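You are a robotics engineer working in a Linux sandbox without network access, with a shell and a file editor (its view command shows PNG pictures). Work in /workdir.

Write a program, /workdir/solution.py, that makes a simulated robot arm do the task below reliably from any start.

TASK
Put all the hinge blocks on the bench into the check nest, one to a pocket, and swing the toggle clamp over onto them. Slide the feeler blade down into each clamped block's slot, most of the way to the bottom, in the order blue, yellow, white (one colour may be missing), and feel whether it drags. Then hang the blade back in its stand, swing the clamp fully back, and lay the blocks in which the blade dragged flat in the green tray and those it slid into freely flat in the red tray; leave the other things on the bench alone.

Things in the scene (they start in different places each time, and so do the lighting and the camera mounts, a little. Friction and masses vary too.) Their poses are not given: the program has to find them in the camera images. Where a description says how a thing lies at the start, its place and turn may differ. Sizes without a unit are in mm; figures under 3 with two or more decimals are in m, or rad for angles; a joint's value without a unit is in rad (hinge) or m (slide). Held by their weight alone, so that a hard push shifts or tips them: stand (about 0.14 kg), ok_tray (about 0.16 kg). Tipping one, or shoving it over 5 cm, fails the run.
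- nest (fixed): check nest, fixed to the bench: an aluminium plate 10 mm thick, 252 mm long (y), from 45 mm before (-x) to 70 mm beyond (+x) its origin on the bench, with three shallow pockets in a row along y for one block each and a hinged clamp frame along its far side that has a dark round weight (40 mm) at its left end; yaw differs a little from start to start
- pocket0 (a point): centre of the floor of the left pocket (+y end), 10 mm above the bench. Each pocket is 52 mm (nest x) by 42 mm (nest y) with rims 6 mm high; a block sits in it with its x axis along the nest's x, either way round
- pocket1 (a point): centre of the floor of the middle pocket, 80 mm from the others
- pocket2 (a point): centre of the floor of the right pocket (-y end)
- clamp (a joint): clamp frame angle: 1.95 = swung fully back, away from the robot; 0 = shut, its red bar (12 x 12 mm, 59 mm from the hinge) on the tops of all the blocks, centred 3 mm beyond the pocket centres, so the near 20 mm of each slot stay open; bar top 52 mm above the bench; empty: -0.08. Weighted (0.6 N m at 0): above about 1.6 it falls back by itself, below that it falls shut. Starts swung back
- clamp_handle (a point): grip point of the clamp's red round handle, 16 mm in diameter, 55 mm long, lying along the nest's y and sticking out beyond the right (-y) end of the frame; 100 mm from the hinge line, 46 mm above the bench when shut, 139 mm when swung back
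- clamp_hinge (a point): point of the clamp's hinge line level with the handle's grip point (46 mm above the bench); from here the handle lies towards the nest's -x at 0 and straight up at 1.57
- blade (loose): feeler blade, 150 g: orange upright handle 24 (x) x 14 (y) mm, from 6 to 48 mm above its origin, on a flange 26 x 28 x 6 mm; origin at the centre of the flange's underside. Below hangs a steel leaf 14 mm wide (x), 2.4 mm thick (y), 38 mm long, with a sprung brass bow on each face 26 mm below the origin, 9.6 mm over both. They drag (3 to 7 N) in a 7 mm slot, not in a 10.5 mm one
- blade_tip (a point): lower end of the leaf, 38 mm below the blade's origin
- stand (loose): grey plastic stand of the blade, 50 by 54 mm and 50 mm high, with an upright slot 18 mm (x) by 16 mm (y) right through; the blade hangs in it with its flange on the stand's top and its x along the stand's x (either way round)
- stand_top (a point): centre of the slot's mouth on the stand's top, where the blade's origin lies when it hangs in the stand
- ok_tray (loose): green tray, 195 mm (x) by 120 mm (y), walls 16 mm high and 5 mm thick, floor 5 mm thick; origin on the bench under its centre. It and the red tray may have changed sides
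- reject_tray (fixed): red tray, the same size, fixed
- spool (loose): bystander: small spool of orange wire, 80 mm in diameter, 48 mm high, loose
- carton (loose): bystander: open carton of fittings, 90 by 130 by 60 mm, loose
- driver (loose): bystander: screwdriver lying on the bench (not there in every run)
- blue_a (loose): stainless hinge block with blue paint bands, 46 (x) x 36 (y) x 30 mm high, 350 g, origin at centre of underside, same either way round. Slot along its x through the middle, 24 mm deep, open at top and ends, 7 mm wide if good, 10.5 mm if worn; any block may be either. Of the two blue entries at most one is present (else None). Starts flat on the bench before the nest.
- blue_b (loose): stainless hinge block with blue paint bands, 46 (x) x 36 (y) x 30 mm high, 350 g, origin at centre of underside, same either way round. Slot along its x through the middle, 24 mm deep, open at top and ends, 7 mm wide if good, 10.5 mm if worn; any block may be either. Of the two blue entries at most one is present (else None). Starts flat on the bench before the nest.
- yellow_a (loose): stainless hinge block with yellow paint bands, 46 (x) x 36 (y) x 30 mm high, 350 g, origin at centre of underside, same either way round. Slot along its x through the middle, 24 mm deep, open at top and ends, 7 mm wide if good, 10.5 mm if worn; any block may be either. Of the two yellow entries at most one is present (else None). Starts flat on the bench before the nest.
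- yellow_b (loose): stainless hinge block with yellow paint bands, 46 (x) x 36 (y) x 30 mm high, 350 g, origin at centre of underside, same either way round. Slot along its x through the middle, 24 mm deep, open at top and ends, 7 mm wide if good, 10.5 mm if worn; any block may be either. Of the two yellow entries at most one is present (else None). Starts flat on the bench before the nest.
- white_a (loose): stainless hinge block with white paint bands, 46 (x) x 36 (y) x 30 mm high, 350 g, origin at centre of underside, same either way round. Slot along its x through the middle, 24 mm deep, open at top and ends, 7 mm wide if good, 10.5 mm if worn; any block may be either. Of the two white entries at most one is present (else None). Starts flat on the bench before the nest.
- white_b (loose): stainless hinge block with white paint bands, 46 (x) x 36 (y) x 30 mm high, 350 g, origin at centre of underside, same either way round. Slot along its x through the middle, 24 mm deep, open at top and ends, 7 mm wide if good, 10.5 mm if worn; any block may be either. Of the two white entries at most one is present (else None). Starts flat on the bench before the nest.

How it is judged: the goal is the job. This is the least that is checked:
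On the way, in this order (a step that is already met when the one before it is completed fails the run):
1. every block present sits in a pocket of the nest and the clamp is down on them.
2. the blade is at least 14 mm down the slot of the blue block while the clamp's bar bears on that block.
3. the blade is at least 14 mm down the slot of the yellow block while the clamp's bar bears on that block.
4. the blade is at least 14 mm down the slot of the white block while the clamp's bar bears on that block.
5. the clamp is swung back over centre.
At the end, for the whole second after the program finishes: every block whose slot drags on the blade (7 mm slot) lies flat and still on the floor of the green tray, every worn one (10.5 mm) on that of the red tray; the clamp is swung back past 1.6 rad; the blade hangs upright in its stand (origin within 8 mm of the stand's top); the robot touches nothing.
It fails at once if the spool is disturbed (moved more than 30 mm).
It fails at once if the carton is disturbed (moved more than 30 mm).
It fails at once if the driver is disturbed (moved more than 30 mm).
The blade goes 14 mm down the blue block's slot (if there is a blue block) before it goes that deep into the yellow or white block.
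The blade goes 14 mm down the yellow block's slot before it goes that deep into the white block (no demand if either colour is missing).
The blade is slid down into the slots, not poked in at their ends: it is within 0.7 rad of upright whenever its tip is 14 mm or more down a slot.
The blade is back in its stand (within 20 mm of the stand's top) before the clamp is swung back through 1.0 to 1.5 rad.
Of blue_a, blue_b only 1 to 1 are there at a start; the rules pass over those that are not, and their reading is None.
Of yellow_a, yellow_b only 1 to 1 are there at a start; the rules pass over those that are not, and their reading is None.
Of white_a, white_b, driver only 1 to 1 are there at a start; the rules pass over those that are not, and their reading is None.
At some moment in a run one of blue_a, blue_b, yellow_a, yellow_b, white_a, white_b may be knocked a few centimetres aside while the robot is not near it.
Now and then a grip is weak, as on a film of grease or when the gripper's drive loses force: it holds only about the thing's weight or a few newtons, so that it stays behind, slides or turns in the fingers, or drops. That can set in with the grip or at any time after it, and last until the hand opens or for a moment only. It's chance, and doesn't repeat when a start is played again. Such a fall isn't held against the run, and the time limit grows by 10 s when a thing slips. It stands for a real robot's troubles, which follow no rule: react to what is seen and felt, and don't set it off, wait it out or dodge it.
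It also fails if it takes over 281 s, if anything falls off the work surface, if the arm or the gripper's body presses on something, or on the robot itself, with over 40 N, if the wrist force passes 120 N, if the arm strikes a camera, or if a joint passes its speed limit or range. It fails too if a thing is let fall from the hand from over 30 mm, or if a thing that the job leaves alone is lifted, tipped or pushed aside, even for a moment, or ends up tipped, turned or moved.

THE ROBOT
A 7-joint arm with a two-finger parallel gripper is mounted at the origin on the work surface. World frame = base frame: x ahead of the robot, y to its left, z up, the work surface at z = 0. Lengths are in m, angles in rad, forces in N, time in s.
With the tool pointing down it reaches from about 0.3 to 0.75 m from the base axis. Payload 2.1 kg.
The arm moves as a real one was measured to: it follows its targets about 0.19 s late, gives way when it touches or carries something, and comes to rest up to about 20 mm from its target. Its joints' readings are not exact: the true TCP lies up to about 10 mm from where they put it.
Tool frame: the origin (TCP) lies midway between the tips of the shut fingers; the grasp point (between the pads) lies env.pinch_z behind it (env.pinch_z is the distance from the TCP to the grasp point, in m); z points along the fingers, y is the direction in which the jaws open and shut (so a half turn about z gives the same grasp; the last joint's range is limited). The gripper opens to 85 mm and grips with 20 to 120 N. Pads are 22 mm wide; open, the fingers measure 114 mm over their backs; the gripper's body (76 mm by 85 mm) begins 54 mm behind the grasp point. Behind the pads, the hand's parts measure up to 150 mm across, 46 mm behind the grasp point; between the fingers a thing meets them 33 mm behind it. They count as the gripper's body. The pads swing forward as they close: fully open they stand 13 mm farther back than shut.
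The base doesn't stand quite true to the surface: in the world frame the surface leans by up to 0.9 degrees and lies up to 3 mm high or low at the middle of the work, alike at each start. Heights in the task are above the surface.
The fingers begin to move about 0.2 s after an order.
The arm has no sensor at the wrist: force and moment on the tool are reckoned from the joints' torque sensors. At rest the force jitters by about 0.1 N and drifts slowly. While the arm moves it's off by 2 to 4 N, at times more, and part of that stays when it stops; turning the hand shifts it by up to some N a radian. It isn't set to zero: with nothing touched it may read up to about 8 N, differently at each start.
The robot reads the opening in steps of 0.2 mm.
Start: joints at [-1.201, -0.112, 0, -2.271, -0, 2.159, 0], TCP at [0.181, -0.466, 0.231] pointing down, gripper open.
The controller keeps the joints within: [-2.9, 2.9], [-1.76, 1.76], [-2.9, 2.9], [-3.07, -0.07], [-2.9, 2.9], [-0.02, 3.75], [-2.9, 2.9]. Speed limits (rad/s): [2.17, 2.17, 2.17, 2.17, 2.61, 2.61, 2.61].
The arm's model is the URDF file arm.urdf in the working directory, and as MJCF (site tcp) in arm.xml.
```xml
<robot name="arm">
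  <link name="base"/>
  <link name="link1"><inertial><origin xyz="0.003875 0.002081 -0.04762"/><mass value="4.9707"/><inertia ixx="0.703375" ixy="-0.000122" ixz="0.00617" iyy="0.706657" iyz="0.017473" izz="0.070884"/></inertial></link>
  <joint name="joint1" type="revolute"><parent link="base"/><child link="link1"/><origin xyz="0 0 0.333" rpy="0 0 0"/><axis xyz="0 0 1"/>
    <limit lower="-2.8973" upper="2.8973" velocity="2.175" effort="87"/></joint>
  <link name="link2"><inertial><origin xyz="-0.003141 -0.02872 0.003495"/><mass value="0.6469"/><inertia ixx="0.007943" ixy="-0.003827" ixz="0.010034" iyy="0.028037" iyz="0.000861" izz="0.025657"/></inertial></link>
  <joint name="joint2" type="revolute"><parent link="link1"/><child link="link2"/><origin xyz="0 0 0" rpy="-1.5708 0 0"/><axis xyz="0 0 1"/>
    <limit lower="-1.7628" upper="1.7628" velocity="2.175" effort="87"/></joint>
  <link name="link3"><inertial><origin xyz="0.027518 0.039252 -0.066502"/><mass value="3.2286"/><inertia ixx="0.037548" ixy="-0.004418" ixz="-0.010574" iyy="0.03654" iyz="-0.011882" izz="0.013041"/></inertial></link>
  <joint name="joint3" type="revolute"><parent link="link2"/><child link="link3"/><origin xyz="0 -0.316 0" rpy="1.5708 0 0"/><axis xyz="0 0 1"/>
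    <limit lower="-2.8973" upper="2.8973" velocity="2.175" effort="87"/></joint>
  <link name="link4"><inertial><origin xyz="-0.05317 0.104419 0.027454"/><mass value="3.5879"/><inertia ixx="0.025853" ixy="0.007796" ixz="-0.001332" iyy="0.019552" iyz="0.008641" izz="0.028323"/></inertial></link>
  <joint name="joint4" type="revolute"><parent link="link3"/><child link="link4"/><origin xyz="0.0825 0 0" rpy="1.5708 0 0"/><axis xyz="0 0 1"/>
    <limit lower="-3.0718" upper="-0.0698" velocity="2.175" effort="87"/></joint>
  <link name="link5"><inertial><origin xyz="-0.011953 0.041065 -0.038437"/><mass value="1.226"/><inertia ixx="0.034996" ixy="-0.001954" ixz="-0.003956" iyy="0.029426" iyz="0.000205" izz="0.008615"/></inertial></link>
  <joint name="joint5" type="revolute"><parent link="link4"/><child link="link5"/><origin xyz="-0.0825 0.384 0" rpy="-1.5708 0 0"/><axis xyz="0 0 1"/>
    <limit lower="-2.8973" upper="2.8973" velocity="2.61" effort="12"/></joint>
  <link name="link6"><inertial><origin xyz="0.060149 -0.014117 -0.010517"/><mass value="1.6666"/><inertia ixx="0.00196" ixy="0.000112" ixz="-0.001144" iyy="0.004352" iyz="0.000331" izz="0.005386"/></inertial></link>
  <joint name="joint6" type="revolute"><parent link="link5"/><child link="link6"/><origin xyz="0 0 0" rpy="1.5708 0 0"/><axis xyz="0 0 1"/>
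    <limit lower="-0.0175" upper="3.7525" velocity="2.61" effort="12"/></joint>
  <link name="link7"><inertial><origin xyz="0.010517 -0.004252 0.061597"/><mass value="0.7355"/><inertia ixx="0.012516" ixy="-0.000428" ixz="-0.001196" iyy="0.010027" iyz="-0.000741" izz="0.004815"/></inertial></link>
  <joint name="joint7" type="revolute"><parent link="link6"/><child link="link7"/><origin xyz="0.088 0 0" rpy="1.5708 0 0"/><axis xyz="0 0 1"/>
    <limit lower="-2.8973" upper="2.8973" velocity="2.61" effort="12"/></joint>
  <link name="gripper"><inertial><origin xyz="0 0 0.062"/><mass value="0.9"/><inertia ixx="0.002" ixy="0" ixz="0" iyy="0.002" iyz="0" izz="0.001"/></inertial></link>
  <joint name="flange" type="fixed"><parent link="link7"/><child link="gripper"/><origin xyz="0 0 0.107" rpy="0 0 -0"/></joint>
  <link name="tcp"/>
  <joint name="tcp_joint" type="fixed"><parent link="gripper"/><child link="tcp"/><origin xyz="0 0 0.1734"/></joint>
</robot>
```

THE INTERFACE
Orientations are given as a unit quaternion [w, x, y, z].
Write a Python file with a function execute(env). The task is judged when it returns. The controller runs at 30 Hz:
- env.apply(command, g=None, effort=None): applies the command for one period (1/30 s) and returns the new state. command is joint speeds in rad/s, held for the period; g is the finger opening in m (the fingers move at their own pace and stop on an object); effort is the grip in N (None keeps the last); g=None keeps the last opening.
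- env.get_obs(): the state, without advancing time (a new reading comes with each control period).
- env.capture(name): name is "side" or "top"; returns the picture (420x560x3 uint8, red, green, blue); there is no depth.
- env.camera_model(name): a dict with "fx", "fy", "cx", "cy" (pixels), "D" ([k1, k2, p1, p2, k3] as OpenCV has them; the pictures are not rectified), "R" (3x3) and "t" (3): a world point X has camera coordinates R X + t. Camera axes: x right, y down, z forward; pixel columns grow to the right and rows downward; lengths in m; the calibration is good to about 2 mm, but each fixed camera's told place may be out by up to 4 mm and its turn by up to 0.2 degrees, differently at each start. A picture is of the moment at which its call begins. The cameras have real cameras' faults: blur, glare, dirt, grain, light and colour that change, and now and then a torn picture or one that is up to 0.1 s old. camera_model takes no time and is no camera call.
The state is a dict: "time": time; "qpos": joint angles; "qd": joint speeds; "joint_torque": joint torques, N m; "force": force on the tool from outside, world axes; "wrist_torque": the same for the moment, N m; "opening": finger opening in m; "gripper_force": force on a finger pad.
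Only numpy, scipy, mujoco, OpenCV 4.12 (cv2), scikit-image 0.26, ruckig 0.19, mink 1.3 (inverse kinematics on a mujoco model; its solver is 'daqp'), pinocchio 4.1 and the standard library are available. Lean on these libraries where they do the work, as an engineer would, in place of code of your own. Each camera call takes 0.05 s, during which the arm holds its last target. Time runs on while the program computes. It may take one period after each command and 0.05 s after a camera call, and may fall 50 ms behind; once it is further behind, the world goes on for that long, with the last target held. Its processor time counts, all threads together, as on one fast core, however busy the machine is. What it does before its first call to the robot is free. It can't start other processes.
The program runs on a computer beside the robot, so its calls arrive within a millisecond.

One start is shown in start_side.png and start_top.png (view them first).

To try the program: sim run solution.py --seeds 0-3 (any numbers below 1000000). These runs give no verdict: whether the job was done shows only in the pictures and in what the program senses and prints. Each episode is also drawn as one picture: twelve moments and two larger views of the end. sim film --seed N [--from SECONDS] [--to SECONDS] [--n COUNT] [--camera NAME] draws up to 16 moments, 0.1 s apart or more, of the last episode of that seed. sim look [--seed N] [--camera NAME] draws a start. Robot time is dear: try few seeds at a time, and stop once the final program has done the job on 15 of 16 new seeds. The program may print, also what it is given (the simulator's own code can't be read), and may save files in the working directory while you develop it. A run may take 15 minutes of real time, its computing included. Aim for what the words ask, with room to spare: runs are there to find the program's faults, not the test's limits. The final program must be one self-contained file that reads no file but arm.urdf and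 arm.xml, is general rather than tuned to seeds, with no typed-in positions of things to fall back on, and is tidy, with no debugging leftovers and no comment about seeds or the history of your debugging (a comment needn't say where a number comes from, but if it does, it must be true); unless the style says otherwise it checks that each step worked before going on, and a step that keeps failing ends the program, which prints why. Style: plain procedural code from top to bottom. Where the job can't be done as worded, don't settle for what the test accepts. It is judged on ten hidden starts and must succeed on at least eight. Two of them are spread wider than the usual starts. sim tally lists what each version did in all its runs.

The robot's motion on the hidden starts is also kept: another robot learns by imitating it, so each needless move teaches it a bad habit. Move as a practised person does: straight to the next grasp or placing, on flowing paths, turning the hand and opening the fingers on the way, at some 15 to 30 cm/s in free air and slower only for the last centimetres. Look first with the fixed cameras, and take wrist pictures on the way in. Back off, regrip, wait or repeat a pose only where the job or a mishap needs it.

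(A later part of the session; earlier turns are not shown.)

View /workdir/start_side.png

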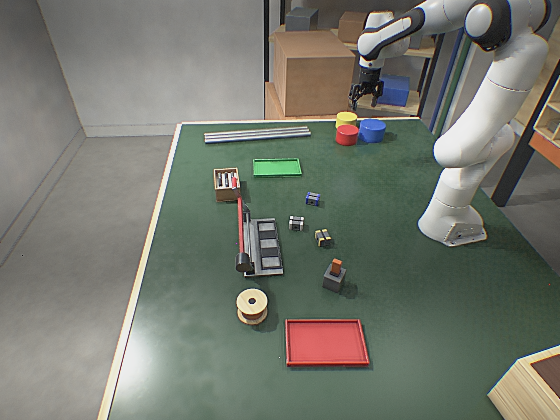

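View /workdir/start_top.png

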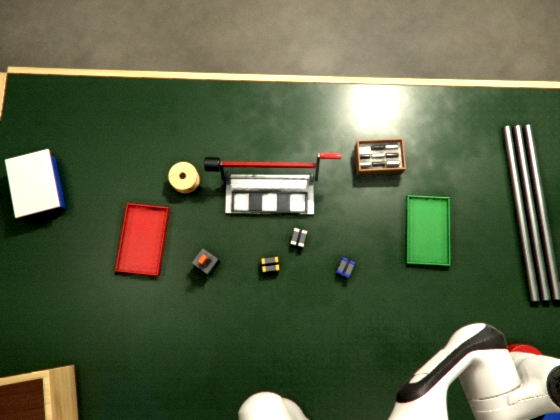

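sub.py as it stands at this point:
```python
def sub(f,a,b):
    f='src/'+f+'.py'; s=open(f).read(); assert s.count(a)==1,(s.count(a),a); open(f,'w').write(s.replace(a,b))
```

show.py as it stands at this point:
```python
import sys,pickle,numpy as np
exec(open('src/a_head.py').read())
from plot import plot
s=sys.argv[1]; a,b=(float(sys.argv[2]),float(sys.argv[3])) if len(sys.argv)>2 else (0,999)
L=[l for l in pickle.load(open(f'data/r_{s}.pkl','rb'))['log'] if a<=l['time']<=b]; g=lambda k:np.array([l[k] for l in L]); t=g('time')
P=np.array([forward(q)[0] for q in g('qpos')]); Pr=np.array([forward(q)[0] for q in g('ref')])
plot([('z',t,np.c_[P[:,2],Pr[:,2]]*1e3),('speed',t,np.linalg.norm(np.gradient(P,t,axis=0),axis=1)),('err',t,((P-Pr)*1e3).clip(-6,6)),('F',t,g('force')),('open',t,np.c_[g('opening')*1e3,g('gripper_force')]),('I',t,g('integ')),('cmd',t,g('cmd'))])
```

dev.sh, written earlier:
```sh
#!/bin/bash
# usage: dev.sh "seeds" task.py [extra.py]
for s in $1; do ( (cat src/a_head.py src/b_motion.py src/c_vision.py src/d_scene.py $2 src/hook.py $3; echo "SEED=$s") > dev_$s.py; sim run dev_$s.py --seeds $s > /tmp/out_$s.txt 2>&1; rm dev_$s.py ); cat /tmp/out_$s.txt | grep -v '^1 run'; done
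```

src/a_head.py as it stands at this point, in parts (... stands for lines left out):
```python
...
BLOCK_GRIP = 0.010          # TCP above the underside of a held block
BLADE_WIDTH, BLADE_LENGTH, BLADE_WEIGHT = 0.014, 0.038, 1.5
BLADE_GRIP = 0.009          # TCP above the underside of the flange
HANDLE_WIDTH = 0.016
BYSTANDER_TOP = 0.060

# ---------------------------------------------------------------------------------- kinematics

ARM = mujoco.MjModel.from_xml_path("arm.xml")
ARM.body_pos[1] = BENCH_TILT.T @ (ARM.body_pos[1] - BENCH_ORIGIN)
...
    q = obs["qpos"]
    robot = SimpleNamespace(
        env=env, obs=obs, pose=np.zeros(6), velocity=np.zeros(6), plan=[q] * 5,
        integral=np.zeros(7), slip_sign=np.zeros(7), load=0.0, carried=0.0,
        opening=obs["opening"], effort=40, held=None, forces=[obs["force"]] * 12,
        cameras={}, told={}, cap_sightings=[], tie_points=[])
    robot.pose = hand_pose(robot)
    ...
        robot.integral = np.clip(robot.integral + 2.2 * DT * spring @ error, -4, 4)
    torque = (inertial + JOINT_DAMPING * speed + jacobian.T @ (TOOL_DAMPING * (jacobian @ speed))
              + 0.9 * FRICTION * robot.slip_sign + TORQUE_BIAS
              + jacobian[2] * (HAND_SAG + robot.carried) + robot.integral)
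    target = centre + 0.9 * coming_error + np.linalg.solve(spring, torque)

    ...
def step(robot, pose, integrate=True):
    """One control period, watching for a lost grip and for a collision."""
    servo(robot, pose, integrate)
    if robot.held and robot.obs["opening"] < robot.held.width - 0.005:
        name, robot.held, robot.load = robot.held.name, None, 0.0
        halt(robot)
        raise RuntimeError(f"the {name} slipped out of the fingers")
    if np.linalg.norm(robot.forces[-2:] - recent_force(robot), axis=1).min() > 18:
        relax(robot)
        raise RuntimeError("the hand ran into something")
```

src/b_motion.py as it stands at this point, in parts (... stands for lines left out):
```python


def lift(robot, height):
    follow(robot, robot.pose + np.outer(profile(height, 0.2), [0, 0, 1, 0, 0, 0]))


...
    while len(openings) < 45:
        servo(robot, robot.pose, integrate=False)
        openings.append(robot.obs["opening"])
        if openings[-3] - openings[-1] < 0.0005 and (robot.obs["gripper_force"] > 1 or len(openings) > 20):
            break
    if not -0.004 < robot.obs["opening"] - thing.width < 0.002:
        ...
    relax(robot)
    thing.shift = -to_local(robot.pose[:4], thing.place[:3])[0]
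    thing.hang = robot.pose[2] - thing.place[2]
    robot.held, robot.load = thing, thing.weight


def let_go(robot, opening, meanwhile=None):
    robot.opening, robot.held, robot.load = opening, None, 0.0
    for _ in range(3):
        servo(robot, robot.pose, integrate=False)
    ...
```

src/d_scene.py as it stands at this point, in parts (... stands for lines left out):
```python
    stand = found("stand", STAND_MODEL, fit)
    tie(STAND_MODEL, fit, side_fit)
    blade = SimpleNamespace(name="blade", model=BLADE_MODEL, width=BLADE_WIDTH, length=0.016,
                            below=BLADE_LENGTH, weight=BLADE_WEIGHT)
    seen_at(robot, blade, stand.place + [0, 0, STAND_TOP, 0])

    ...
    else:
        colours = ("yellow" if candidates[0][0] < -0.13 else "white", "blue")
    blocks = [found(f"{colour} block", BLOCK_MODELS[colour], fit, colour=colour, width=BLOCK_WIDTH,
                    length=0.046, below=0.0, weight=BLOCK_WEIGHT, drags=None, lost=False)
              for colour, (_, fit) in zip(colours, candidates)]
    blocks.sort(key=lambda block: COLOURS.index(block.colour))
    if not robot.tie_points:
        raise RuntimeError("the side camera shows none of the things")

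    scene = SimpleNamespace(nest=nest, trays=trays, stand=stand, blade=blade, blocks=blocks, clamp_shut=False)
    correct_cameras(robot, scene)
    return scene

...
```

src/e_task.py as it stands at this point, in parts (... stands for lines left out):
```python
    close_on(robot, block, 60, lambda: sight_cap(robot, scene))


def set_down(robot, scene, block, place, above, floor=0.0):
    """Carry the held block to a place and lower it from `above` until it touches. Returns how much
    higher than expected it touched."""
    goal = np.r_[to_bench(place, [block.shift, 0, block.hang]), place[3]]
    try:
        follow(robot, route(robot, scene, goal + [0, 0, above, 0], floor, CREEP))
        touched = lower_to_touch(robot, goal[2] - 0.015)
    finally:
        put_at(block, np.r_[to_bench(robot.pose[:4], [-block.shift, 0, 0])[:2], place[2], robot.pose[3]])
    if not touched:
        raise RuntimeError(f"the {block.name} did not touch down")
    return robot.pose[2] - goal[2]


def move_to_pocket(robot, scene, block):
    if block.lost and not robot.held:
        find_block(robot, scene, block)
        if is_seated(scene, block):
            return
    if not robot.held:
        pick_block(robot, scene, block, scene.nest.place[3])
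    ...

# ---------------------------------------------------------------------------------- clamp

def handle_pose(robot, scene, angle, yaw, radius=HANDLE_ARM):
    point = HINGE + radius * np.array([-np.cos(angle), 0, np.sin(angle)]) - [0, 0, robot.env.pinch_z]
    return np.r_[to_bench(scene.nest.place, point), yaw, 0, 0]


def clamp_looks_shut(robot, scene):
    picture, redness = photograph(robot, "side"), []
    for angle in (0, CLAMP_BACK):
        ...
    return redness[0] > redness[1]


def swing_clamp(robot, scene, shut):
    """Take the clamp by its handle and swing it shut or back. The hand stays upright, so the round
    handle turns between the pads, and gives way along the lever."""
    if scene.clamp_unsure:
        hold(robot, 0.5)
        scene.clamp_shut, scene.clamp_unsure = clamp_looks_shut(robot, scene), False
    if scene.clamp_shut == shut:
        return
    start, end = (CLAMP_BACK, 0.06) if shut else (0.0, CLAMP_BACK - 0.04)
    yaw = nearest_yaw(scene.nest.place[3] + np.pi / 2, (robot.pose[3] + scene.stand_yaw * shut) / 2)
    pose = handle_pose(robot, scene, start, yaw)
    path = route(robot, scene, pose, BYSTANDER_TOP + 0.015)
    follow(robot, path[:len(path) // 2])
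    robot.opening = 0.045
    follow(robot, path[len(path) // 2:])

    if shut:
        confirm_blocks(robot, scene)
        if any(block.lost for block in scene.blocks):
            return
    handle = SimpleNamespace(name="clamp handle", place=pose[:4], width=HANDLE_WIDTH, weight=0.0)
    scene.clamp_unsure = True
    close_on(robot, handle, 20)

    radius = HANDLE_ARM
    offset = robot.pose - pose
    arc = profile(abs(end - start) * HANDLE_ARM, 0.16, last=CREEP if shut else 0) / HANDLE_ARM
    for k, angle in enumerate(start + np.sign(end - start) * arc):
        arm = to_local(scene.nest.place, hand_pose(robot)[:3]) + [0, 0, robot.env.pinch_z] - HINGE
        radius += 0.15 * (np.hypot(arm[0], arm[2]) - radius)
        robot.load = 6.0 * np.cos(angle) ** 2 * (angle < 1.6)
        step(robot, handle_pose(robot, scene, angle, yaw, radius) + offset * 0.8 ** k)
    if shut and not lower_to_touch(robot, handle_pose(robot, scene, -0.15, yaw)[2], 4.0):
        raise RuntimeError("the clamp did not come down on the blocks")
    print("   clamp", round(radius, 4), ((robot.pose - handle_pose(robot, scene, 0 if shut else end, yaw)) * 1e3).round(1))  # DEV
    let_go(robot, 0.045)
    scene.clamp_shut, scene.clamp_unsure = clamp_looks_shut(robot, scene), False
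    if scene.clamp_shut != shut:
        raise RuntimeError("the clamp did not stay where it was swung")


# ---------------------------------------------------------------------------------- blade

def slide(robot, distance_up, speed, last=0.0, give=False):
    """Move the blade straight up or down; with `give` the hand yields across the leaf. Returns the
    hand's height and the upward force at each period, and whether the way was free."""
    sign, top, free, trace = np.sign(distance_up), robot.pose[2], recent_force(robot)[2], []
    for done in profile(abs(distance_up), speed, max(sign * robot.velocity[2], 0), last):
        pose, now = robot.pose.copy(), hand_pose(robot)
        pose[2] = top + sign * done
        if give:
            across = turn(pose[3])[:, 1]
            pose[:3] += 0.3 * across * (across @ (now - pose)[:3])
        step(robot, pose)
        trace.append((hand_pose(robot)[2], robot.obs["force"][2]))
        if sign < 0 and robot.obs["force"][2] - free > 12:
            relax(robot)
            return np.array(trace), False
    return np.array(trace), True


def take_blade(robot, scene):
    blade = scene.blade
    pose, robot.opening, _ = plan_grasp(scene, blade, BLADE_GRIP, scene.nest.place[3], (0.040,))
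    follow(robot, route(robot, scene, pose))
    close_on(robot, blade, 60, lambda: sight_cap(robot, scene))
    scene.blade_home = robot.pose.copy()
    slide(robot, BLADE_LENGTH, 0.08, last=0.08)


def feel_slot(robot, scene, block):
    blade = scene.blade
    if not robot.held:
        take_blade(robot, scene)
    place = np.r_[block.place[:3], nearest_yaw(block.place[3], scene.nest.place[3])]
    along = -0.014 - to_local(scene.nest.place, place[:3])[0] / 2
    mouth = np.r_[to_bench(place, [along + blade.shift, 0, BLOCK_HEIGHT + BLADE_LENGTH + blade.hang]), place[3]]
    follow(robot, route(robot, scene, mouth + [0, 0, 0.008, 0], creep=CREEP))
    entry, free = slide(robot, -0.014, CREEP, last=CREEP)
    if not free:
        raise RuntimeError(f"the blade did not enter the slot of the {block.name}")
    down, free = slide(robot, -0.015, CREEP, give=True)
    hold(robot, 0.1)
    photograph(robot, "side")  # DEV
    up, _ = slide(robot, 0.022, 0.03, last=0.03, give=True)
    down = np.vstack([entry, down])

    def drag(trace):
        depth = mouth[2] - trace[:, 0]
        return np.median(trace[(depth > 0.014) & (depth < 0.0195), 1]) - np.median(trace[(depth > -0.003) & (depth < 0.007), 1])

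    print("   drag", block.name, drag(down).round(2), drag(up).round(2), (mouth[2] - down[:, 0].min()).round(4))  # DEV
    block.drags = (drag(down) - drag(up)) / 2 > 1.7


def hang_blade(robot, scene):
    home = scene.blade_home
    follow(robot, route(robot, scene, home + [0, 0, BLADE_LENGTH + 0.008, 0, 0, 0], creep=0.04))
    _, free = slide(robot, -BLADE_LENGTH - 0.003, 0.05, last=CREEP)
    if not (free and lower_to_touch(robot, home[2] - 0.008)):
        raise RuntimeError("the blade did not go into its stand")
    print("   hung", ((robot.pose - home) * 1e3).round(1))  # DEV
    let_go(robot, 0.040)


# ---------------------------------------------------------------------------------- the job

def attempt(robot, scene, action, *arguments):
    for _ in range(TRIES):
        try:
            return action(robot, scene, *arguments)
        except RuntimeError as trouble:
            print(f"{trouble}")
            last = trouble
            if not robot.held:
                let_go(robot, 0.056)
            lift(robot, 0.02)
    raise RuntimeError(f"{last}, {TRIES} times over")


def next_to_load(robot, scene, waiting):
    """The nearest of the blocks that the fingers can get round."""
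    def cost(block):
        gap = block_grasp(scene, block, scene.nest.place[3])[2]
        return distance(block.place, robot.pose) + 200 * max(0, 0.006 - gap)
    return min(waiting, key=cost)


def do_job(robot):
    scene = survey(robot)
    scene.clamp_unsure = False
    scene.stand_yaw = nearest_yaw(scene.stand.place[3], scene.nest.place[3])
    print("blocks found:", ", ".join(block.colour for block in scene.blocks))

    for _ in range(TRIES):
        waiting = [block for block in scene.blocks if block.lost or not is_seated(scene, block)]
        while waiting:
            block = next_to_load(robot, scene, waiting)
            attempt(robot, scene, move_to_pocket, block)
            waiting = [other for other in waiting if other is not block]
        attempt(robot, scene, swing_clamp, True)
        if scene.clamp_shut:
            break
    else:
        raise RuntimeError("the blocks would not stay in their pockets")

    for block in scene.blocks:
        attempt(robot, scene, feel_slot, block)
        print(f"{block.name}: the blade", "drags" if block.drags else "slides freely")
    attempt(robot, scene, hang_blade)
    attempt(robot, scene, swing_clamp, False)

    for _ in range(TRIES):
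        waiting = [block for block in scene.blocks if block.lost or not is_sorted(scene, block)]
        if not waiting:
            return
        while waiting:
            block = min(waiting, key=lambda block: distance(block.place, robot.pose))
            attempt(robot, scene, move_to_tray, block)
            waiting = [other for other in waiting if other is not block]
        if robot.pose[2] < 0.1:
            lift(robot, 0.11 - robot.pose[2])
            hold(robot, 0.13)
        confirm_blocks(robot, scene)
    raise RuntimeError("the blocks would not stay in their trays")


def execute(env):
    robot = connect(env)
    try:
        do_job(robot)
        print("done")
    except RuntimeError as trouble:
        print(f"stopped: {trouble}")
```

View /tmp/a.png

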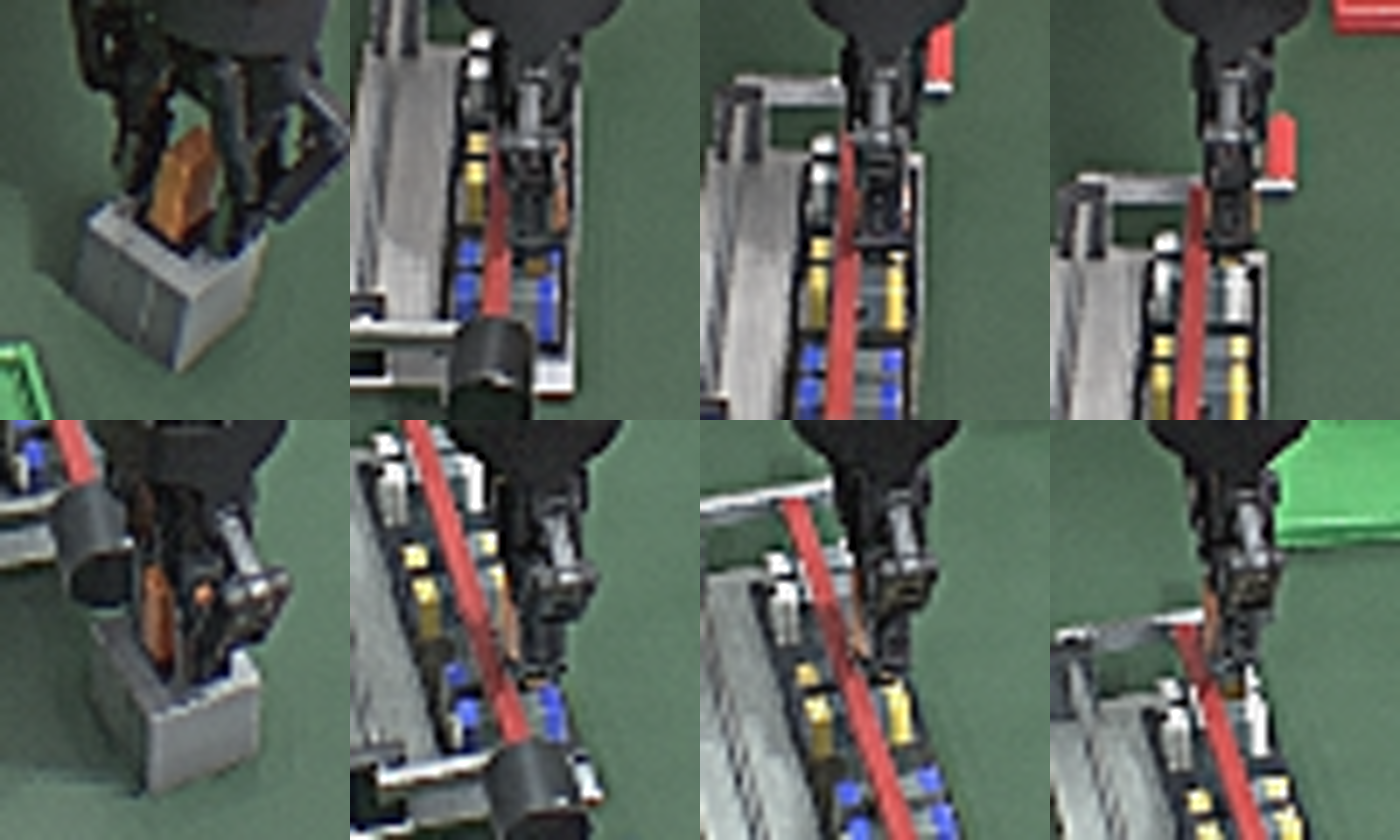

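```bash
cd /workdir; python3 - <<'E'
from sub import sub
sub('a_head','load=0.0, carried=0.0,','load=np.zeros(3), carried=np.zeros(3),')
sub('a_head','held=None, forces','held=None, weak=False, forces')
sub('a_head','+ jacobian[2] * (HAND_SAG + robot.carried) + robot.integral)','+ jacobian[:3].T @ (HAND_SAG * UP + robot.carried) + robot.integral)')
sub('a_head','TRIES = 4\n','TRIES = 5\nUP = np.array([0.0, 0.0, 1.0])\n')
sub('a_head','''    if robot.held and robot.obs["opening"] < robot.held.width - 0.005:
        name, robot.held, robot.load = robot.held.name, None, 0.0
        halt(robot)
        raise RuntimeError(f"the {name} slipped out of the fingers")
''','''    if robot.held and robot.obs["gripper_force"] < 0.7 * robot.effort:
        robot.weak = True
    if robot.held and robot.obs["opening"] < robot.held.width - 0.005:
        thing, robot.held, robot.load = robot.held, None, np.zeros(3)
        thing.place, thing.pixel = np.r_[hand_pose(robot)[:2], thing.place[2:]], None
        thing.lost = True
        halt(robot)
        raise RuntimeError(f"the {thing.name} slipped out of the fingers")
''')
sub('b_motion','robot.held, robot.load = thing, thing.weight','robot.held, robot.load, robot.weak = thing, thing.weight * UP, False')
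sub('b_motion','opening, None, 0.0','opening, None, np.zeros(3)')
sub('b_motion','''        if openings[-3] - openings[-1] < 0.0005 and (robot.obs["gripper_force"] > 1 or len(openings) > 20):''','''        if openings[-3] - openings[-1] < 0.0005 and (robot.obs["gripper_force"] > 1 or len(openings) > 15):''')
sub('d_scene','weight=BLADE_WEIGHT)','weight=BLADE_WEIGHT, lost=False)')
sub('d_scene','drags=None, lost=False)','drags=None, misses=0, lost=False)')
sub('d_scene','blocks=blocks, clamp_shut=False)','blocks=blocks,\n                            clamp_shut=False, clamp_unsure=False)')
sub('e_task','''    scene.clamp_unsure = False
    scene.stand_yaw = nearest_yaw(scene.stand.place[3], scene.nest.place[3])
''','')
s=open('src/e_task.py').read()
def between(a,b,new):
    global s
    i=s.index(a); j=s.index(b,i); s=s[:i]+new+s[j:]
between('def set_down','def move_to_pocket','''def set_down(robot, scene, block, place, above, floor=0.0):
    """Carry the held block to a place and lower it from `above` until it touches. Returns how much
    higher than expected it touched. A grip that weakens during the lift puts the block back."""
    goal = np.r_[to_bench(place, [block.shift, 0, block.hang]), place[3]]
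    source = np.r_[to_bench(np.r_[block.place[:3], robot.pose[3]], [block.shift, 0, block.hang]), robot.pose[3]]
    for pose in route(robot, scene, goal + [0, 0, above, 0], floor, CREEP):
        step(robot, pose)
        if robot.weak and distance(pose, source) < 0.004:
            halt(robot)
            follow(robot, route(robot, scene, source + [0, 0, 0.01, 0], creep=CREEP))
            lower_to_touch(robot, source[2] - 0.002)
            let_go(robot, 0.056)
            raise RuntimeError(f"the grip on the {block.name} was weak")
    lower_to_touch(robot, goal[2] - 0.012)
    put_at(block, np.r_[to_bench(robot.pose[:4], [-block.shift, 0, 0])[:2], place[2], robot.pose[3]])
    return robot.pose[2] - goal[2]


''')
between('def handle_pose','def clamp_looks_shut','''def handle_pose(robot, scene, angle, yaw, rolled, radius=HANDLE_ARM):
    """Hand pose for a clamp angle, after the handle has turned by `rolled` between the pads: it rolls
    towards the fingertips, so it is first taken a little deep."""
    point = HINGE + radius * np.array([-np.cos(angle), 0, np.sin(angle)])
    point[2] += HANDLE_WIDTH / 2 * (rolled - 0.85) - robot.env.pinch_z
    return np.r_[to_bench(scene.nest.place, point), yaw, 0, 0]


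''')
between('def swing_clamp','# ---------------------------------------------------------------------------------- the job','''def swing_clamp(robot, scene, shut):
    """Take the clamp by its handle and swing it shut or back, the hand upright and giving way along
    the lever. It is left alone if a last look shows a block or the blade out of place."""
    if scene.clamp_unsure:
        hold(robot, 0.6)
        scene.clamp_shut, scene.clamp_unsure = clamp_looks_shut(robot, scene), False
    if scene.clamp_shut == shut:
        return
    nest = scene.nest.place
    start, end, sense = (CLAMP_BACK, 0.05, -1) if shut else (0.0, CLAMP_BACK - 0.03, 1)
    next_yaw = nearest_yaw(scene.stand.place[3], nest[3]) if shut else nest[3]
    yaw = nearest_yaw(nest[3] + np.pi / 2, (robot.pose[3] + next_yaw) / 2)
    pose = handle_pose(robot, scene, start, yaw, 0)
    path = route(robot, scene, pose, BYSTANDER_TOP + 0.015)
    follow(robot, path[:len(path) // 2])
    robot.opening = 0.040
    follow(robot, path[len(path) // 2:])

    if shut:
        confirm_blocks(robot, scene)
    else:
        confirm_blade(robot, scene)
    if any(thing.lost for thing in [scene.blade, *scene.blocks]):
        return
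    handle = SimpleNamespace(name="clamp handle", place=pose[:4], width=HANDLE_WIDTH, weight=0.0)
    scene.clamp_unsure = True
    close_on(robot, handle, 20)

    radius, offset = HANDLE_ARM, robot.pose - pose
    arc = profile(abs(end - start) * HANDLE_ARM, 0.15, last=CREEP if shut else 0) / HANDLE_ARM
    for k, rolled in enumerate(arc):
        angle = start + sense * rolled
        outward = turn(nest[3]) @ [-np.cos(angle), 0, np.sin(angle)]
        backward = turn(nest[3]) @ [np.sin(angle), 0, np.cos(angle)]
        tracking = forward(robot.obs["qpos"])[0] - forward(robot.plan[0])[0]
        radius += 0.1 * tracking @ outward
        robot.load = backward * (CLAMP_PULL * np.cos(angle) + sense * HANDLE_FRICTION)
        step(robot, handle_pose(robot, scene, angle, yaw, rolled, radius) + offset * 0.8 ** k)
    if shut and not lower_to_touch(robot, robot.pose[2] - 0.025, 4.0):
        let_go(robot, 0.040)
        raise RuntimeError("the clamp did not come down on the blocks")
    print("   clamp", round(radius, 4), ((hand_pose(robot) - handle_pose(robot, scene, 0 if shut else end, yaw, 1.95)) * 1e3).round(1))  # DEV
    let_go(robot, 0.040)
    scene.clamp_shut, scene.clamp_unsure = clamp_looks_shut(robot, scene), False
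    if scene.clamp_shut != shut:
        raise RuntimeError("the clamp did not stay where it was swung")


# ---------------------------------------------------------------------------------- blade

def slide(robot, height, speed, free, last=0.0, give=True, limit=22):
    """Move the held blade straight up or down to a height of the hand, leaning into any drag; `free`
    is the upward force read without contact. With `give` the hand yields across the leaf. A lift
    stops when the grip weakens, a descent when it is blocked by more than `limit`. Returns whether it
    got there, and the hand's height and the upward force at each period."""
    start, trace = robot.pose[2], []
    sense = np.sign(height - start)
    heights = start + sense * profile(abs(height - start), speed, max(sense * robot.velocity[2], 0), last)
    through = True
    for k, z in enumerate(np.r_[heights, [height] * (0 if last else 30)]):
        pose, now = np.r_[robot.pose[:2], z, robot.pose[3:]], hand_pose(robot)
        if k >= len(heights) and sense * (height - now[2]) < 0.0015:
            break
        if give:
            across = turn(pose[3])[:, 1]
            pose[:3] += 0.3 * across * (across @ (now - pose)[:3])
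        robot.load = UP * (BLADE_WEIGHT - 0.65 * (robot.obs["force"][2] - free))
        step(robot, pose)
        trace.append((hand_pose(robot)[2], robot.obs["force"][2]))
        if robot.weak if sense > 0 else robot.obs["force"][2] - free > limit:
            through = False
            break
    robot.load = UP * BLADE_WEIGHT
    if not through:
        relax(robot)
    return through, np.array(trace)


def regrip_blade(robot, scene, level, free):
    """Push the blade home where it stands, its flange at `level`, and take a fresh grip on it."""
    print("taking a fresh grip on the blade")
    slide(robot, level + BLADE_GRIP - 0.008, 0.04, free, limit=18)
    let_go(robot, 0.026)
    lift(robot, level + BLADE_GRIP - robot.pose[2])
    put_at(scene.blade, np.r_[to_bench(robot.pose[:4], [-scene.blade.shift, 0, 0])[:2], level, robot.pose[3]])
    close_on(robot, scene.blade, 60)


def draw_blade(robot, scene, level, depth, speed, free):
    """Lift the blade out of a slot, in which it would rest `depth` deep with its flange at `level`."""
    for _ in range(TRIES):
        through, trace = slide(robot, level + scene.blade.hang + depth, speed, free, last=speed)
        if through:
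            return trace
        regrip_blade(robot, scene, level, free)
    raise RuntimeError("the grip on the blade stays weak")


def take_blade(robot, scene):
    blade = scene.blade
    if blade.lost:
        find_blade(robot, scene)
    pose, robot.opening, _ = plan_grasp(scene, blade, BLADE_GRIP, scene.nest.place[3], (0.040,))
    follow(robot, route(robot, scene, pose))
    blade.lost = True
    close_on(robot, blade, 60, lambda: sight_cap(robot, scene))
    if distance(blade.place, scene.stand.place) < 0.02:
        put_at(scene.stand, np.r_[to_bench(robot.pose[:4], [-blade.shift, 0, 0])[:2], 0, robot.pose[3]])
    draw_blade(robot, scene, blade.place[2], BLADE_LENGTH, 0.08, recent_force(robot)[2] - BLADE_WEIGHT)


def drag_in(trace, mouth):
    """Upward force with the bows inside the slot, less that with the bows above it."""
    depth = mouth - trace[:, 0]
    inside, outside = trace[depth > 0.0135, 1], trace[depth < 0.005, 1]
    return np.median(inside) - np.median(outside) if min(len(inside), len(outside)) > 2 else np.nan


def feel_slot(robot, scene, block):
    """Slide the blade down the part of the slot that the clamp's bar leaves open, and out again."""
    blade = scene.blade
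    if not robot.held:
        take_blade(robot, scene)
    place = np.r_[block.place[:3], nearest_yaw(block.place[3], scene.nest.place[3])]
    along = -0.014 - to_local(scene.nest.place, place[:3])[0] / 2
    aside = (0, 0, 0.003, -0.003, 0)[block.misses]
    mouth = np.r_[to_bench(place, [along + blade.shift, aside, BLOCK_HEIGHT + BLADE_LENGTH + blade.hang]), place[3]]
    resting = place[2] + BLOCK_HEIGHT - SLOT_DEPTH + BLADE_LENGTH

    follow(robot, route(robot, scene, mouth + [0, 0, 0.008, 0], creep=CREEP))
    free = recent_force(robot)[2]
    through, down = slide(robot, mouth[2] - 0.005, CREEP, free, last=CREEP, give=False)
    if through:
        free = np.median(down[:, 1])
        through, deeper = slide(robot, mouth[2] - FEEL_DEPTH, CREEP, free)
        down = np.vstack([down, deeper])
    reached = mouth[2] - hand_pose(robot)[2]
    if reached < 0.003:
        block.misses += 1
        lift(robot, 0.03)
        if block.misses == 1:
            hang_blade(robot, scene)
        raise RuntimeError(f"the blade did not enter the slot of the {block.name}")
    if robot.weak or not through:
        regrip_blade(robot, scene, resting, free)
    up = draw_blade(robot, scene, resting, SLOT_DEPTH + 0.002, 0.03, free)

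    pushed = drag_in(down, mouth[2])
    pulled = -drag_in(up, resting + blade.hang + SLOT_DEPTH)
    print("   drag", block.name, round(pushed, 2), round(pulled, 2), round(reached, 4), (down[:, 1].max() - free).round(1))  # DEV
    if not through or reached < 0.017 or np.isnan(pushed):
        raise RuntimeError(f"the blade's stroke in the {block.name} was cut short")
    block.drags = np.nanmean([pushed, pulled]) > DRAG_THRESHOLD


def hang_blade(robot, scene):
    """Lower the blade into its stand until the flange rests; a tip that lands beside the slot is
    lifted and tried a little further along."""
    blade, stand = scene.blade, scene.stand
    if not robot.held:
        take_blade(robot, scene)
    place = np.r_[stand.place[:3], nearest_yaw(stand.place[3], robot.pose[3])]
    for x, y in ((0, 0), (3.5, 0), (-3.5, 0), (7, 0), (-7, 0), (0, 7), (0, -7), (11, 0), (-11, 0)):
        home = np.r_[to_bench(place, [blade.shift + x / 1000, y / 1000, STAND_TOP + blade.hang]), place[3]]
        follow(robot, route(robot, scene, home + [0, 0, BLADE_LENGTH + 0.008, 0], creep=0.04))
        free = recent_force(robot)[2]
        if slide(robot, home[2] + 0.005, 0.05, free, last=CREEP, give=False, limit=7)[0]:
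            lower_to_touch(robot, home[2] - 0.008)
        print("   hung", ((robot.pose[:4] - home) * 1e3).round(1))  # DEV
        if robot.pose[2] - home[2] < BLADE_LENGTH - 0.006:
            let_go(robot, 0.040)
            put_at(blade, np.r_[to_bench(robot.pose[:4], [-blade.shift, 0, 0])[:2], STAND_TOP, place[3]])
            blade.lost = False
            return
        lift(robot, 0.008)
    raise RuntimeError("the blade did not go into its stand")


def confirm_blade(robot, scene):
    """Look whether the blade hangs in its stand; if not, it is marked lost."""
    for name, frames in (("side", 1), ("top", 3)):
        fit = refine_near(photograph(robot, name, frames), robot.cameras[name], STAND_MODEL, scene.stand.place, 0.008)
        red, green, blue = fit.colours[5 + 6 * STAND_MODEL.materials.index("orange")]
        print("   blade?", name, ((fit.place - scene.stand.place) * 1e3).round(1), round(fit.explained, 2), round(fit.likeness, 2), red, green, blue)  # DEV
        scene.blade.lost = fit.explained < 0.8 or red < 1.25 * blue
        if not scene.blade.lost:
            return


def find_blade(robot, scene):
    raise RuntimeError("blade lost")


''')
between('''    attempt(robot, scene, hang_blade)
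''','''
    for _ in range(TRIES):
        waiting = [block for block in scene.blocks if block.lost or not is_sorted''','''    for _ in range(TRIES):
        attempt(robot, scene, hang_blade)
        attempt(robot, scene, swing_clamp, False)
        if not scene.clamp_shut:
            break
    else:
        raise RuntimeError("the blade would not stay in its stand")
''')
open('src/e_task.py','w').write(s)
sub('a_head','HANDLE_WIDTH = 0.016\n','HANDLE_WIDTH = 0.016\nCLAMP_PULL, HANDLE_FRICTION = 6.0, 3.0\nSLOT_DEPTH, FEEL_DEPTH = 0.024, 0.020\nDRAG_THRESHOLD = 1.8\n')
sub('b_motion','np.outer(profile(height, 0.2), [0, 0, 1, 0, 0, 0])','np.outer(profile(abs(height), 0.2), [0, 0, np.sign(height), 0, 0, 0])')
E
./dev.sh "2 3 4" src/e_task.py; python3 show.py 2 17 50
```

View /tmp/p.png

```text
seed 2: ran (77.38 s, 2.05 s of it while the program computed)
  peaks (forces smoothed over 0.04 s; joint_speed as a share of its limit): {'wrist_N': 25.73, 'joint_speed': 0.65}
  printed:
    [0.0] blocks found: blue, yellow, white
    [6.6]    seat white block -0.2 0.8
    [8.1]    in place? blue block side [-0.  -0.5  0.   0.5] 0.93 0.69
    [11.4]    seat blue block -0.1 0.3
    [12.7]    in place? yellow block side [-0.1  0.1  0.   9.3] 0.96 0.82
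    [16.1]    seat yellow block -0.4 0.8
    [18.6]    in place? blue block top [-0.5  1.6  0.  18.8] 0.93 0.68
    [18.6]    in place? yellow block top [1.  1.7 0.  8.1] 0.94 0.84
    [18.6]    in place? white block side [0.1 1.4 0.  5.5] 0.86 0.77
    [21.2]    clamp 0.1013 [-0.4  1.7 -0.1  0.5  0.1  2.9]
    [21.6]    redness [np.float32(122.88094), np.float32(-21.023924)]
    [29.2]    drag blue block 0.18 -1.89 0.0192 0.9
    [29.2] blue block: the blade slides freely
    [32.8]    drag yellow block 0.24 -0.12 0.02 1.3
    [32.8] yellow block: the blade slides freely
    [36.5]    drag white block 0.11 -0.41 0.0194 1.0
    [36.5] white block: the blade slides freely
    [39.9]    hung [ 0.   0.9 -0.  -0. ]
    [43.0]    blade? side [-0.   1.2 -0.   3.9] 0.97 0.82 230.85435028720693 181.53147737156888 125.65914209282643
    [45.2]    clamp 0.1006 [ 0.2 -2.8 -0.1 -0.7 -1.   2.8]
    [45.6]    redness [np.float32(-4.874902), np.float32(107.46766)]
    [47.1]    in place? white block side [ 0.   1.4  0.  -0.8] 0.87 0.78
    [51.5]    tray white block -0.1 0.2
    [53.3]    in place? blue block top [-0.9  1.3  0.  12.7] 0.95 0.72
    [57.3]    tray blue block 26.1 0.2
    [59.2]    in place? yellow block side [ 0.   1.1  0.  -5.2] 0.92 0.76
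    [63.6]    tray yellow block -0.1 0.2
    [65.0]    in place? blue block side [  9.9  -4.1   0.  118.2] 0.37 0.18
    [65.0]    in place? blue block side [ 10.1  -4.1   0.  118. ] 0.37 0.18
    [67.0]    find [(array([ 0.387,  0.463,  0.005, -0.018]), np.float64(0.91), np.float64(0.47)), (array([0.248, 0.515, 0.   , 1.451]), np.float64(0.74), np.float64(0.39)), (array([0.408, 0.332, 0.   , 1.301]), np.float64(0.78), np.float64(0.22)), (array([0.335, 0.477, 0.005, 1.535]), np.float64(0.72), np.float64(0.29))]
    [69.4]    find [(array([ 0.387,  0.463,  0.005, -0.016]), np.float64(0.92), np.float64(0.48)), (array([0.44 , 0.273, 0.   , 1.093]), np.float64(0.57), np.float64(0.09)), (array([0.335, 0.477, 0.005, 1.509]), np.float64(0.71), np.float64(0.28))]
    [69.4] the blue block is nowhere to be seen lying flat
    [70.3]    find [(array([ 0.387,  0.463,  0.005, -0.023]), np.float64(0.93), np.float64(0.47)), (array([0.25 , 0.517, 0.   , 1.462]), np.float64(0.8), np.float64(0.38)), (array([0.335, 0.477, 0.005, 1.524]), np.float64(0.71), np.float64(0.29))]
    [70.3]    find [(array([ 0.387,  0.463,  0.005, -0.02 ]), np.float64(0.92), np.float64(0.47)), (array([0.228, 0.402, 0.   , 1.834]), np.float64(0.56), np.float64(0.29)), (array([0.333, 0.477, 0.005, 1.56 ]), np.float64(0.72), np.float64(0.31))]
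    [70.3] the blue block is nowhere to be seen lying flat
    [71.5]    find [(array([ 0.387,  0.463,  0.005, -0.022]), np.float64(0.93), np.float64(0.46)), (array([0.254, 0.518, 0.   , 1.343]), np.float64(0.77), np.float64(0.28)), (array([0.335, 0.477, 0.005, 1.515]), np.float64(0.71), np.float64(0.28))]
    [71.5]    find [(array([ 0.387,  0.463,  0.005, -0.022]), np.float64(0.92), np.float64(0.46)), (array([0.435, 0.271, 0.   , 1.283]), np.float64(0.62), np.float64(0.23)), (array([0.335, 0.477, 0.005, 1.537]), np.float64(0.71), np.float64(0.28))]
    [71.5] the blue block is nowhere to be seen lying flat
    [72.7]    find [(array([ 0.387,  0.463,  0.005, -0.021]), np.float64(0.91), np.float64(0.46)), (array([0.333, 0.477, 0.005, 1.549]), np.float64(0.74), np.float64(0.31)), (array([0.362, 0.457, 0.005, 0.496]), np.float64(0.52), np.float64(0.38))]
    [72.7]    find [(array([0.191, 0.406, 0.   , 1.132]), np.float64(0.56), np.float64(0.36)), (array([ 0.387,  0.463,  0.005, -0.021]), np.float64(0.92), np.float64(0.46)), (array([0.361, 0.19 , 0.   , 1.567]), np.float64(0.42), np.float64(0.29)), (array([0.256, 0.412, 0.   , 1.536]), np.float64(0.7), np.float64(0.37))]
    [72.7] the blue block is nowhere to be seen lying flat
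    [73.8]    find [(array([ 0.387,  0.463,  0.005, -0.021]), np.float64(0.92), np.float64(0.46)), (array([0.333, 0.478, 0.005, 1.564]), np.float64(0.74), np.float64(0.32)), (array([0.252, 0.517, 0.   , 1.461]), np.float64(0.75), np.float64(0.33))]
    [75.0]    find [(array([ 0.387,  0.463,  0.005, -0.016]), np.float64(0.91), np.float64(0.48)), (array([0.435, 0.272, 0.   , 1.231]), np.float64(0.58), np.float64(0.21)), (array([0.335, 0.477, 0.005, 1.53 ]), np.float64(0.71), np.float64(0.29))]
    [75.0] the blue block is nowhere to be seen lying flat
    [76.0] stopped: the blue block is nowhere to be seen lying flat, 5 times over
seed 2 drawn, picture: /workdir/pics/film_37_2.png
seed 3: ran (66.08 s, 1.01 s of it while the program computed)
  peaks (forces smoothed over 0.04 s; joint_speed as a share of its limit): {'wrist_N': 10.1, 'joint_speed': 0.7}
  printed:
    [0.0] blocks found: blue, yellow, white
    [7.2]    seat white block -0.1 0.2
    [8.3]    in place? yellow block side [ 0.3 -0.1  0.  12.6] 0.9 0.81
    [11.3]    seat yellow block -0.4 0.5
    [12.4]    in place? blue block top [ 0.   0.   0.  -2.4] 0.98 0.87
    [16.4]    seat blue block -0.3 0.4
    [19.0]    in place? blue block top [-0.1  0.4  0.   6.3] 0.96 0.81
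    [19.0]    in place? yellow block side [  0.2   0.3   0.  -36.7] 0.93 0.79
    [19.0]    in place? white block side [  1.3  -0.1   0.  -26.5] 0.89 0.84
    [21.6]    clamp 0.1024 [-1.9  1.4 -0.3  0.5 -0.1  2. ]
    [21.9]    redness [np.float32(113.71131), np.float32(-11.452259)]
    [29.1]    drag blue block 0.16 -0.89 0.0202 1.4
    [29.1] blue block: the blade slides freely
    [32.8]    drag yellow block 6.01 4.05 0.0198 11.8
    [32.8] yellow block: the blade drags
    [36.5]    drag white block 7.16 0.82 0.0193 13.1
    [36.5] white block: the blade drags
    [39.6]    hung [-0.1  0.2 -0.1 -0. ]
    [42.3]    blade? side [  0.1   2.1  -0.  -36.2] 0.95 0.74 232.92827547062876 148.49105092760396 90.33445021638968
    [44.6]    clamp 0.1002 [ 0.2 -2.6 -0.8 -0.5 -1.7  1.9]
    [44.9]    redness [np.float32(1.0942819), np.float32(122.269226)]
    [46.5]    in place? white block side [  1.1  -0.    0.  -32.7] 0.91 0.85
    [50.5]    tray white block 0.1 0.2
    [52.0]    in place? blue block top [-0.1  0.5  0.   8.1] 0.95 0.78
    [56.8]    tray blue block 0.0 0.1
    [59.3]    in place? yellow block side [  0.    0.4   0.  -34.4] 0.93 0.79
    [63.2]    tray yellow block -0.1 0.1
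    [64.6]    in place? blue block top [ 2.3 -0.5  0.  -2.3] 0.96 0.58
    [64.6]    in place? white block side [  0.4   1.    0.  -24.7] 0.91 0.83
    [64.6] done
seed 3 drawn, picture: /workdir/pics/film_38_3.png
seed 4: ran (27.59 s, 1.76 s of it while the program computed)
  peaks (forces smoothed over 0.04 s; joint_speed as a share of its limit): {'wrist_N': 6.2, 'joint_speed': 0.71}
  printed:
    [0.0] blocks found: blue, yellow
    [6.5]    seat yellow block -0.1 1.0
    [8.0]    in place? blue block side [-0.5 -0.9  0.   0.5] 0.9 0.69
    [11.5]    seat blue block 0.3 0.6
    [14.0]    in place? blue block top [  1.    0.1   0.  -14. ] 0.64 0.35
    [14.0]    in place? blue block top [  1.    0.2   0.  -14. ] 0.64 0.37
    [14.0]    in place? yellow block side [  0.1   1.8   0.  -14.5] 0.74 0.59
    [16.4]    find [(array([ 0.603, -0.021,  0.01 , -0.107]), np.float64(0.66), np.float64(0.43)), (array([ 0.639, -0.04 ,  0.014, -0.218]), np.float64(0.73), np.float64(0.25)), (array([0.596, 0.005, 0.014, 3.005]), np.float64(0.7), np.float64(0.31)), (array([ 0.635, -0.066,  0.014, -0.096]), np.float64(0.78), np.float64(0.32))]
    [17.7]    find [(array([ 0.579, -0.202,  0.014, -0.098]), np.float64(0.7), np.float64(0.5)), (array([ 0.602, -0.021,  0.01 , -0.104]), np.float64(0.69), np.float64(0.43)), (array([ 0.643, -0.139,  0.014,  1.502]), np.float64(0.68), np.float64(0.27))]
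    [17.7] the blue block is nowhere to be seen lying flat
    [18.8]    find [(array([ 0.602, -0.021,  0.01 , -0.108]), np.float64(0.64), np.float64(0.42)), (array([ 0.643, -0.14 ,  0.014,  1.522]), np.float64(0.69), np.float64(0.22)), (array([0.597, 0.005, 0.014, 3.016]), np.float64(0.64), np.float64(0.3)), (array([ 0.637, -0.064,  0.014, -0.151]), np.float64(0.83), np.float64(0.32))]
    [19.8]    find [(array([ 0.578, -0.202,  0.014, -0.096]), np.float64(0.69), np.float64(0.5)), (array([ 0.602, -0.021,  0.01 , -0.1  ]), np.float64(0.67), np.float64(0.42)), (array([ 0.643, -0.139,  0.014,  1.503]), np.float64(0.7), np.float64(0.25))]
    [19.8] the blue block is nowhere to be seen lying flat
    [20.7]    find [(array([ 0.602, -0.021,  0.01 , -0.101]), np.float64(0.64), np.float64(0.43)), (array([0.597, 0.005, 0.014, 3.016]), np.float64(0.67), np.float64(0.29)), (array([ 0.644, -0.14 ,  0.014,  1.527]), np.float64(0.75), np.float64(0.18)), (array([ 0.636, -0.065,  0.014, -0.124]), np.float64(0.83), np.float64(0.31))]
    [21.6]    find [(array([ 0.577, -0.202,  0.014, -0.1  ]), np.float64(0.68), np.float64(0.5)), (array([ 0.602, -0.021,  0.01 , -0.1  ]), np.float64(0.67), np.float64(0.41)), (array([ 0.643, -0.139,  0.014,  1.502]), np.float64(0.69), np.float64(0.26))]
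    [21.6] the blue block is nowhere to be seen lying flat
    [22.5]    find [(array([ 0.602, -0.021,  0.01 , -0.105]), np.float64(0.66), np.float64(0.43)), (array([0.598, 0.005, 0.014, 3.014]), np.float64(0.63), np.float64(0.31)), (array([ 0.643, -0.142,  0.014,  1.531]), np.float64(0.76), np.float64(0.18)), (array([ 0.636, -0.065,  0.014, -0.126]), np.float64(0.84), np.float64(0.31))]
    [23.5]    find [(array([ 0.577, -0.203,  0.014, -0.101]), np.float64(0.74), np.float64(0.49)), (array([ 0.602, -0.021,  0.01 , -0.102]), np.float64(0.67), np.float64(0.41)), (array([ 0.643, -0.144,  0.014,  1.52 ]), np.float64(0.64), np.float64(0.24))]
    [23.5] the blue block is nowhere to be seen lying flat
    [24.4]    find [(array([ 0.602, -0.021,  0.01 , -0.104]), np.float64(0.64), np.float64(0.41)), (array([0.597, 0.005, 0.014, 3.016]), np.float64(0.65), np.float64(0.28)), (array([ 0.643, -0.142,  0.014,  1.515]), np.float64(0.74), np.float64(0.19)), (array([ 0.637, -0.064,  0.014, -0.129]), np.float64(0.84), np.float64(0.31))]
    [25.3]    find [(array([ 0.58 , -0.203,  0.014, -0.099]), np.float64(0.71), np.float64(0.48)), (array([ 0.602, -0.021,  0.01 , -0.101]), np.float64(0.68), np.float64(0.42)), (array([ 0.606, -0.182,  0.014,  1.478]), np.float64(0.75), np.float64(0.38))]
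    [25.3] the blue block is nowhere to be seen lying flat
    [26.2] stopped: the blue block is nowhere to be seen lying flat, 5 times over
seed 4 drawn, picture: /workdir/pics/film_39_4.png
```

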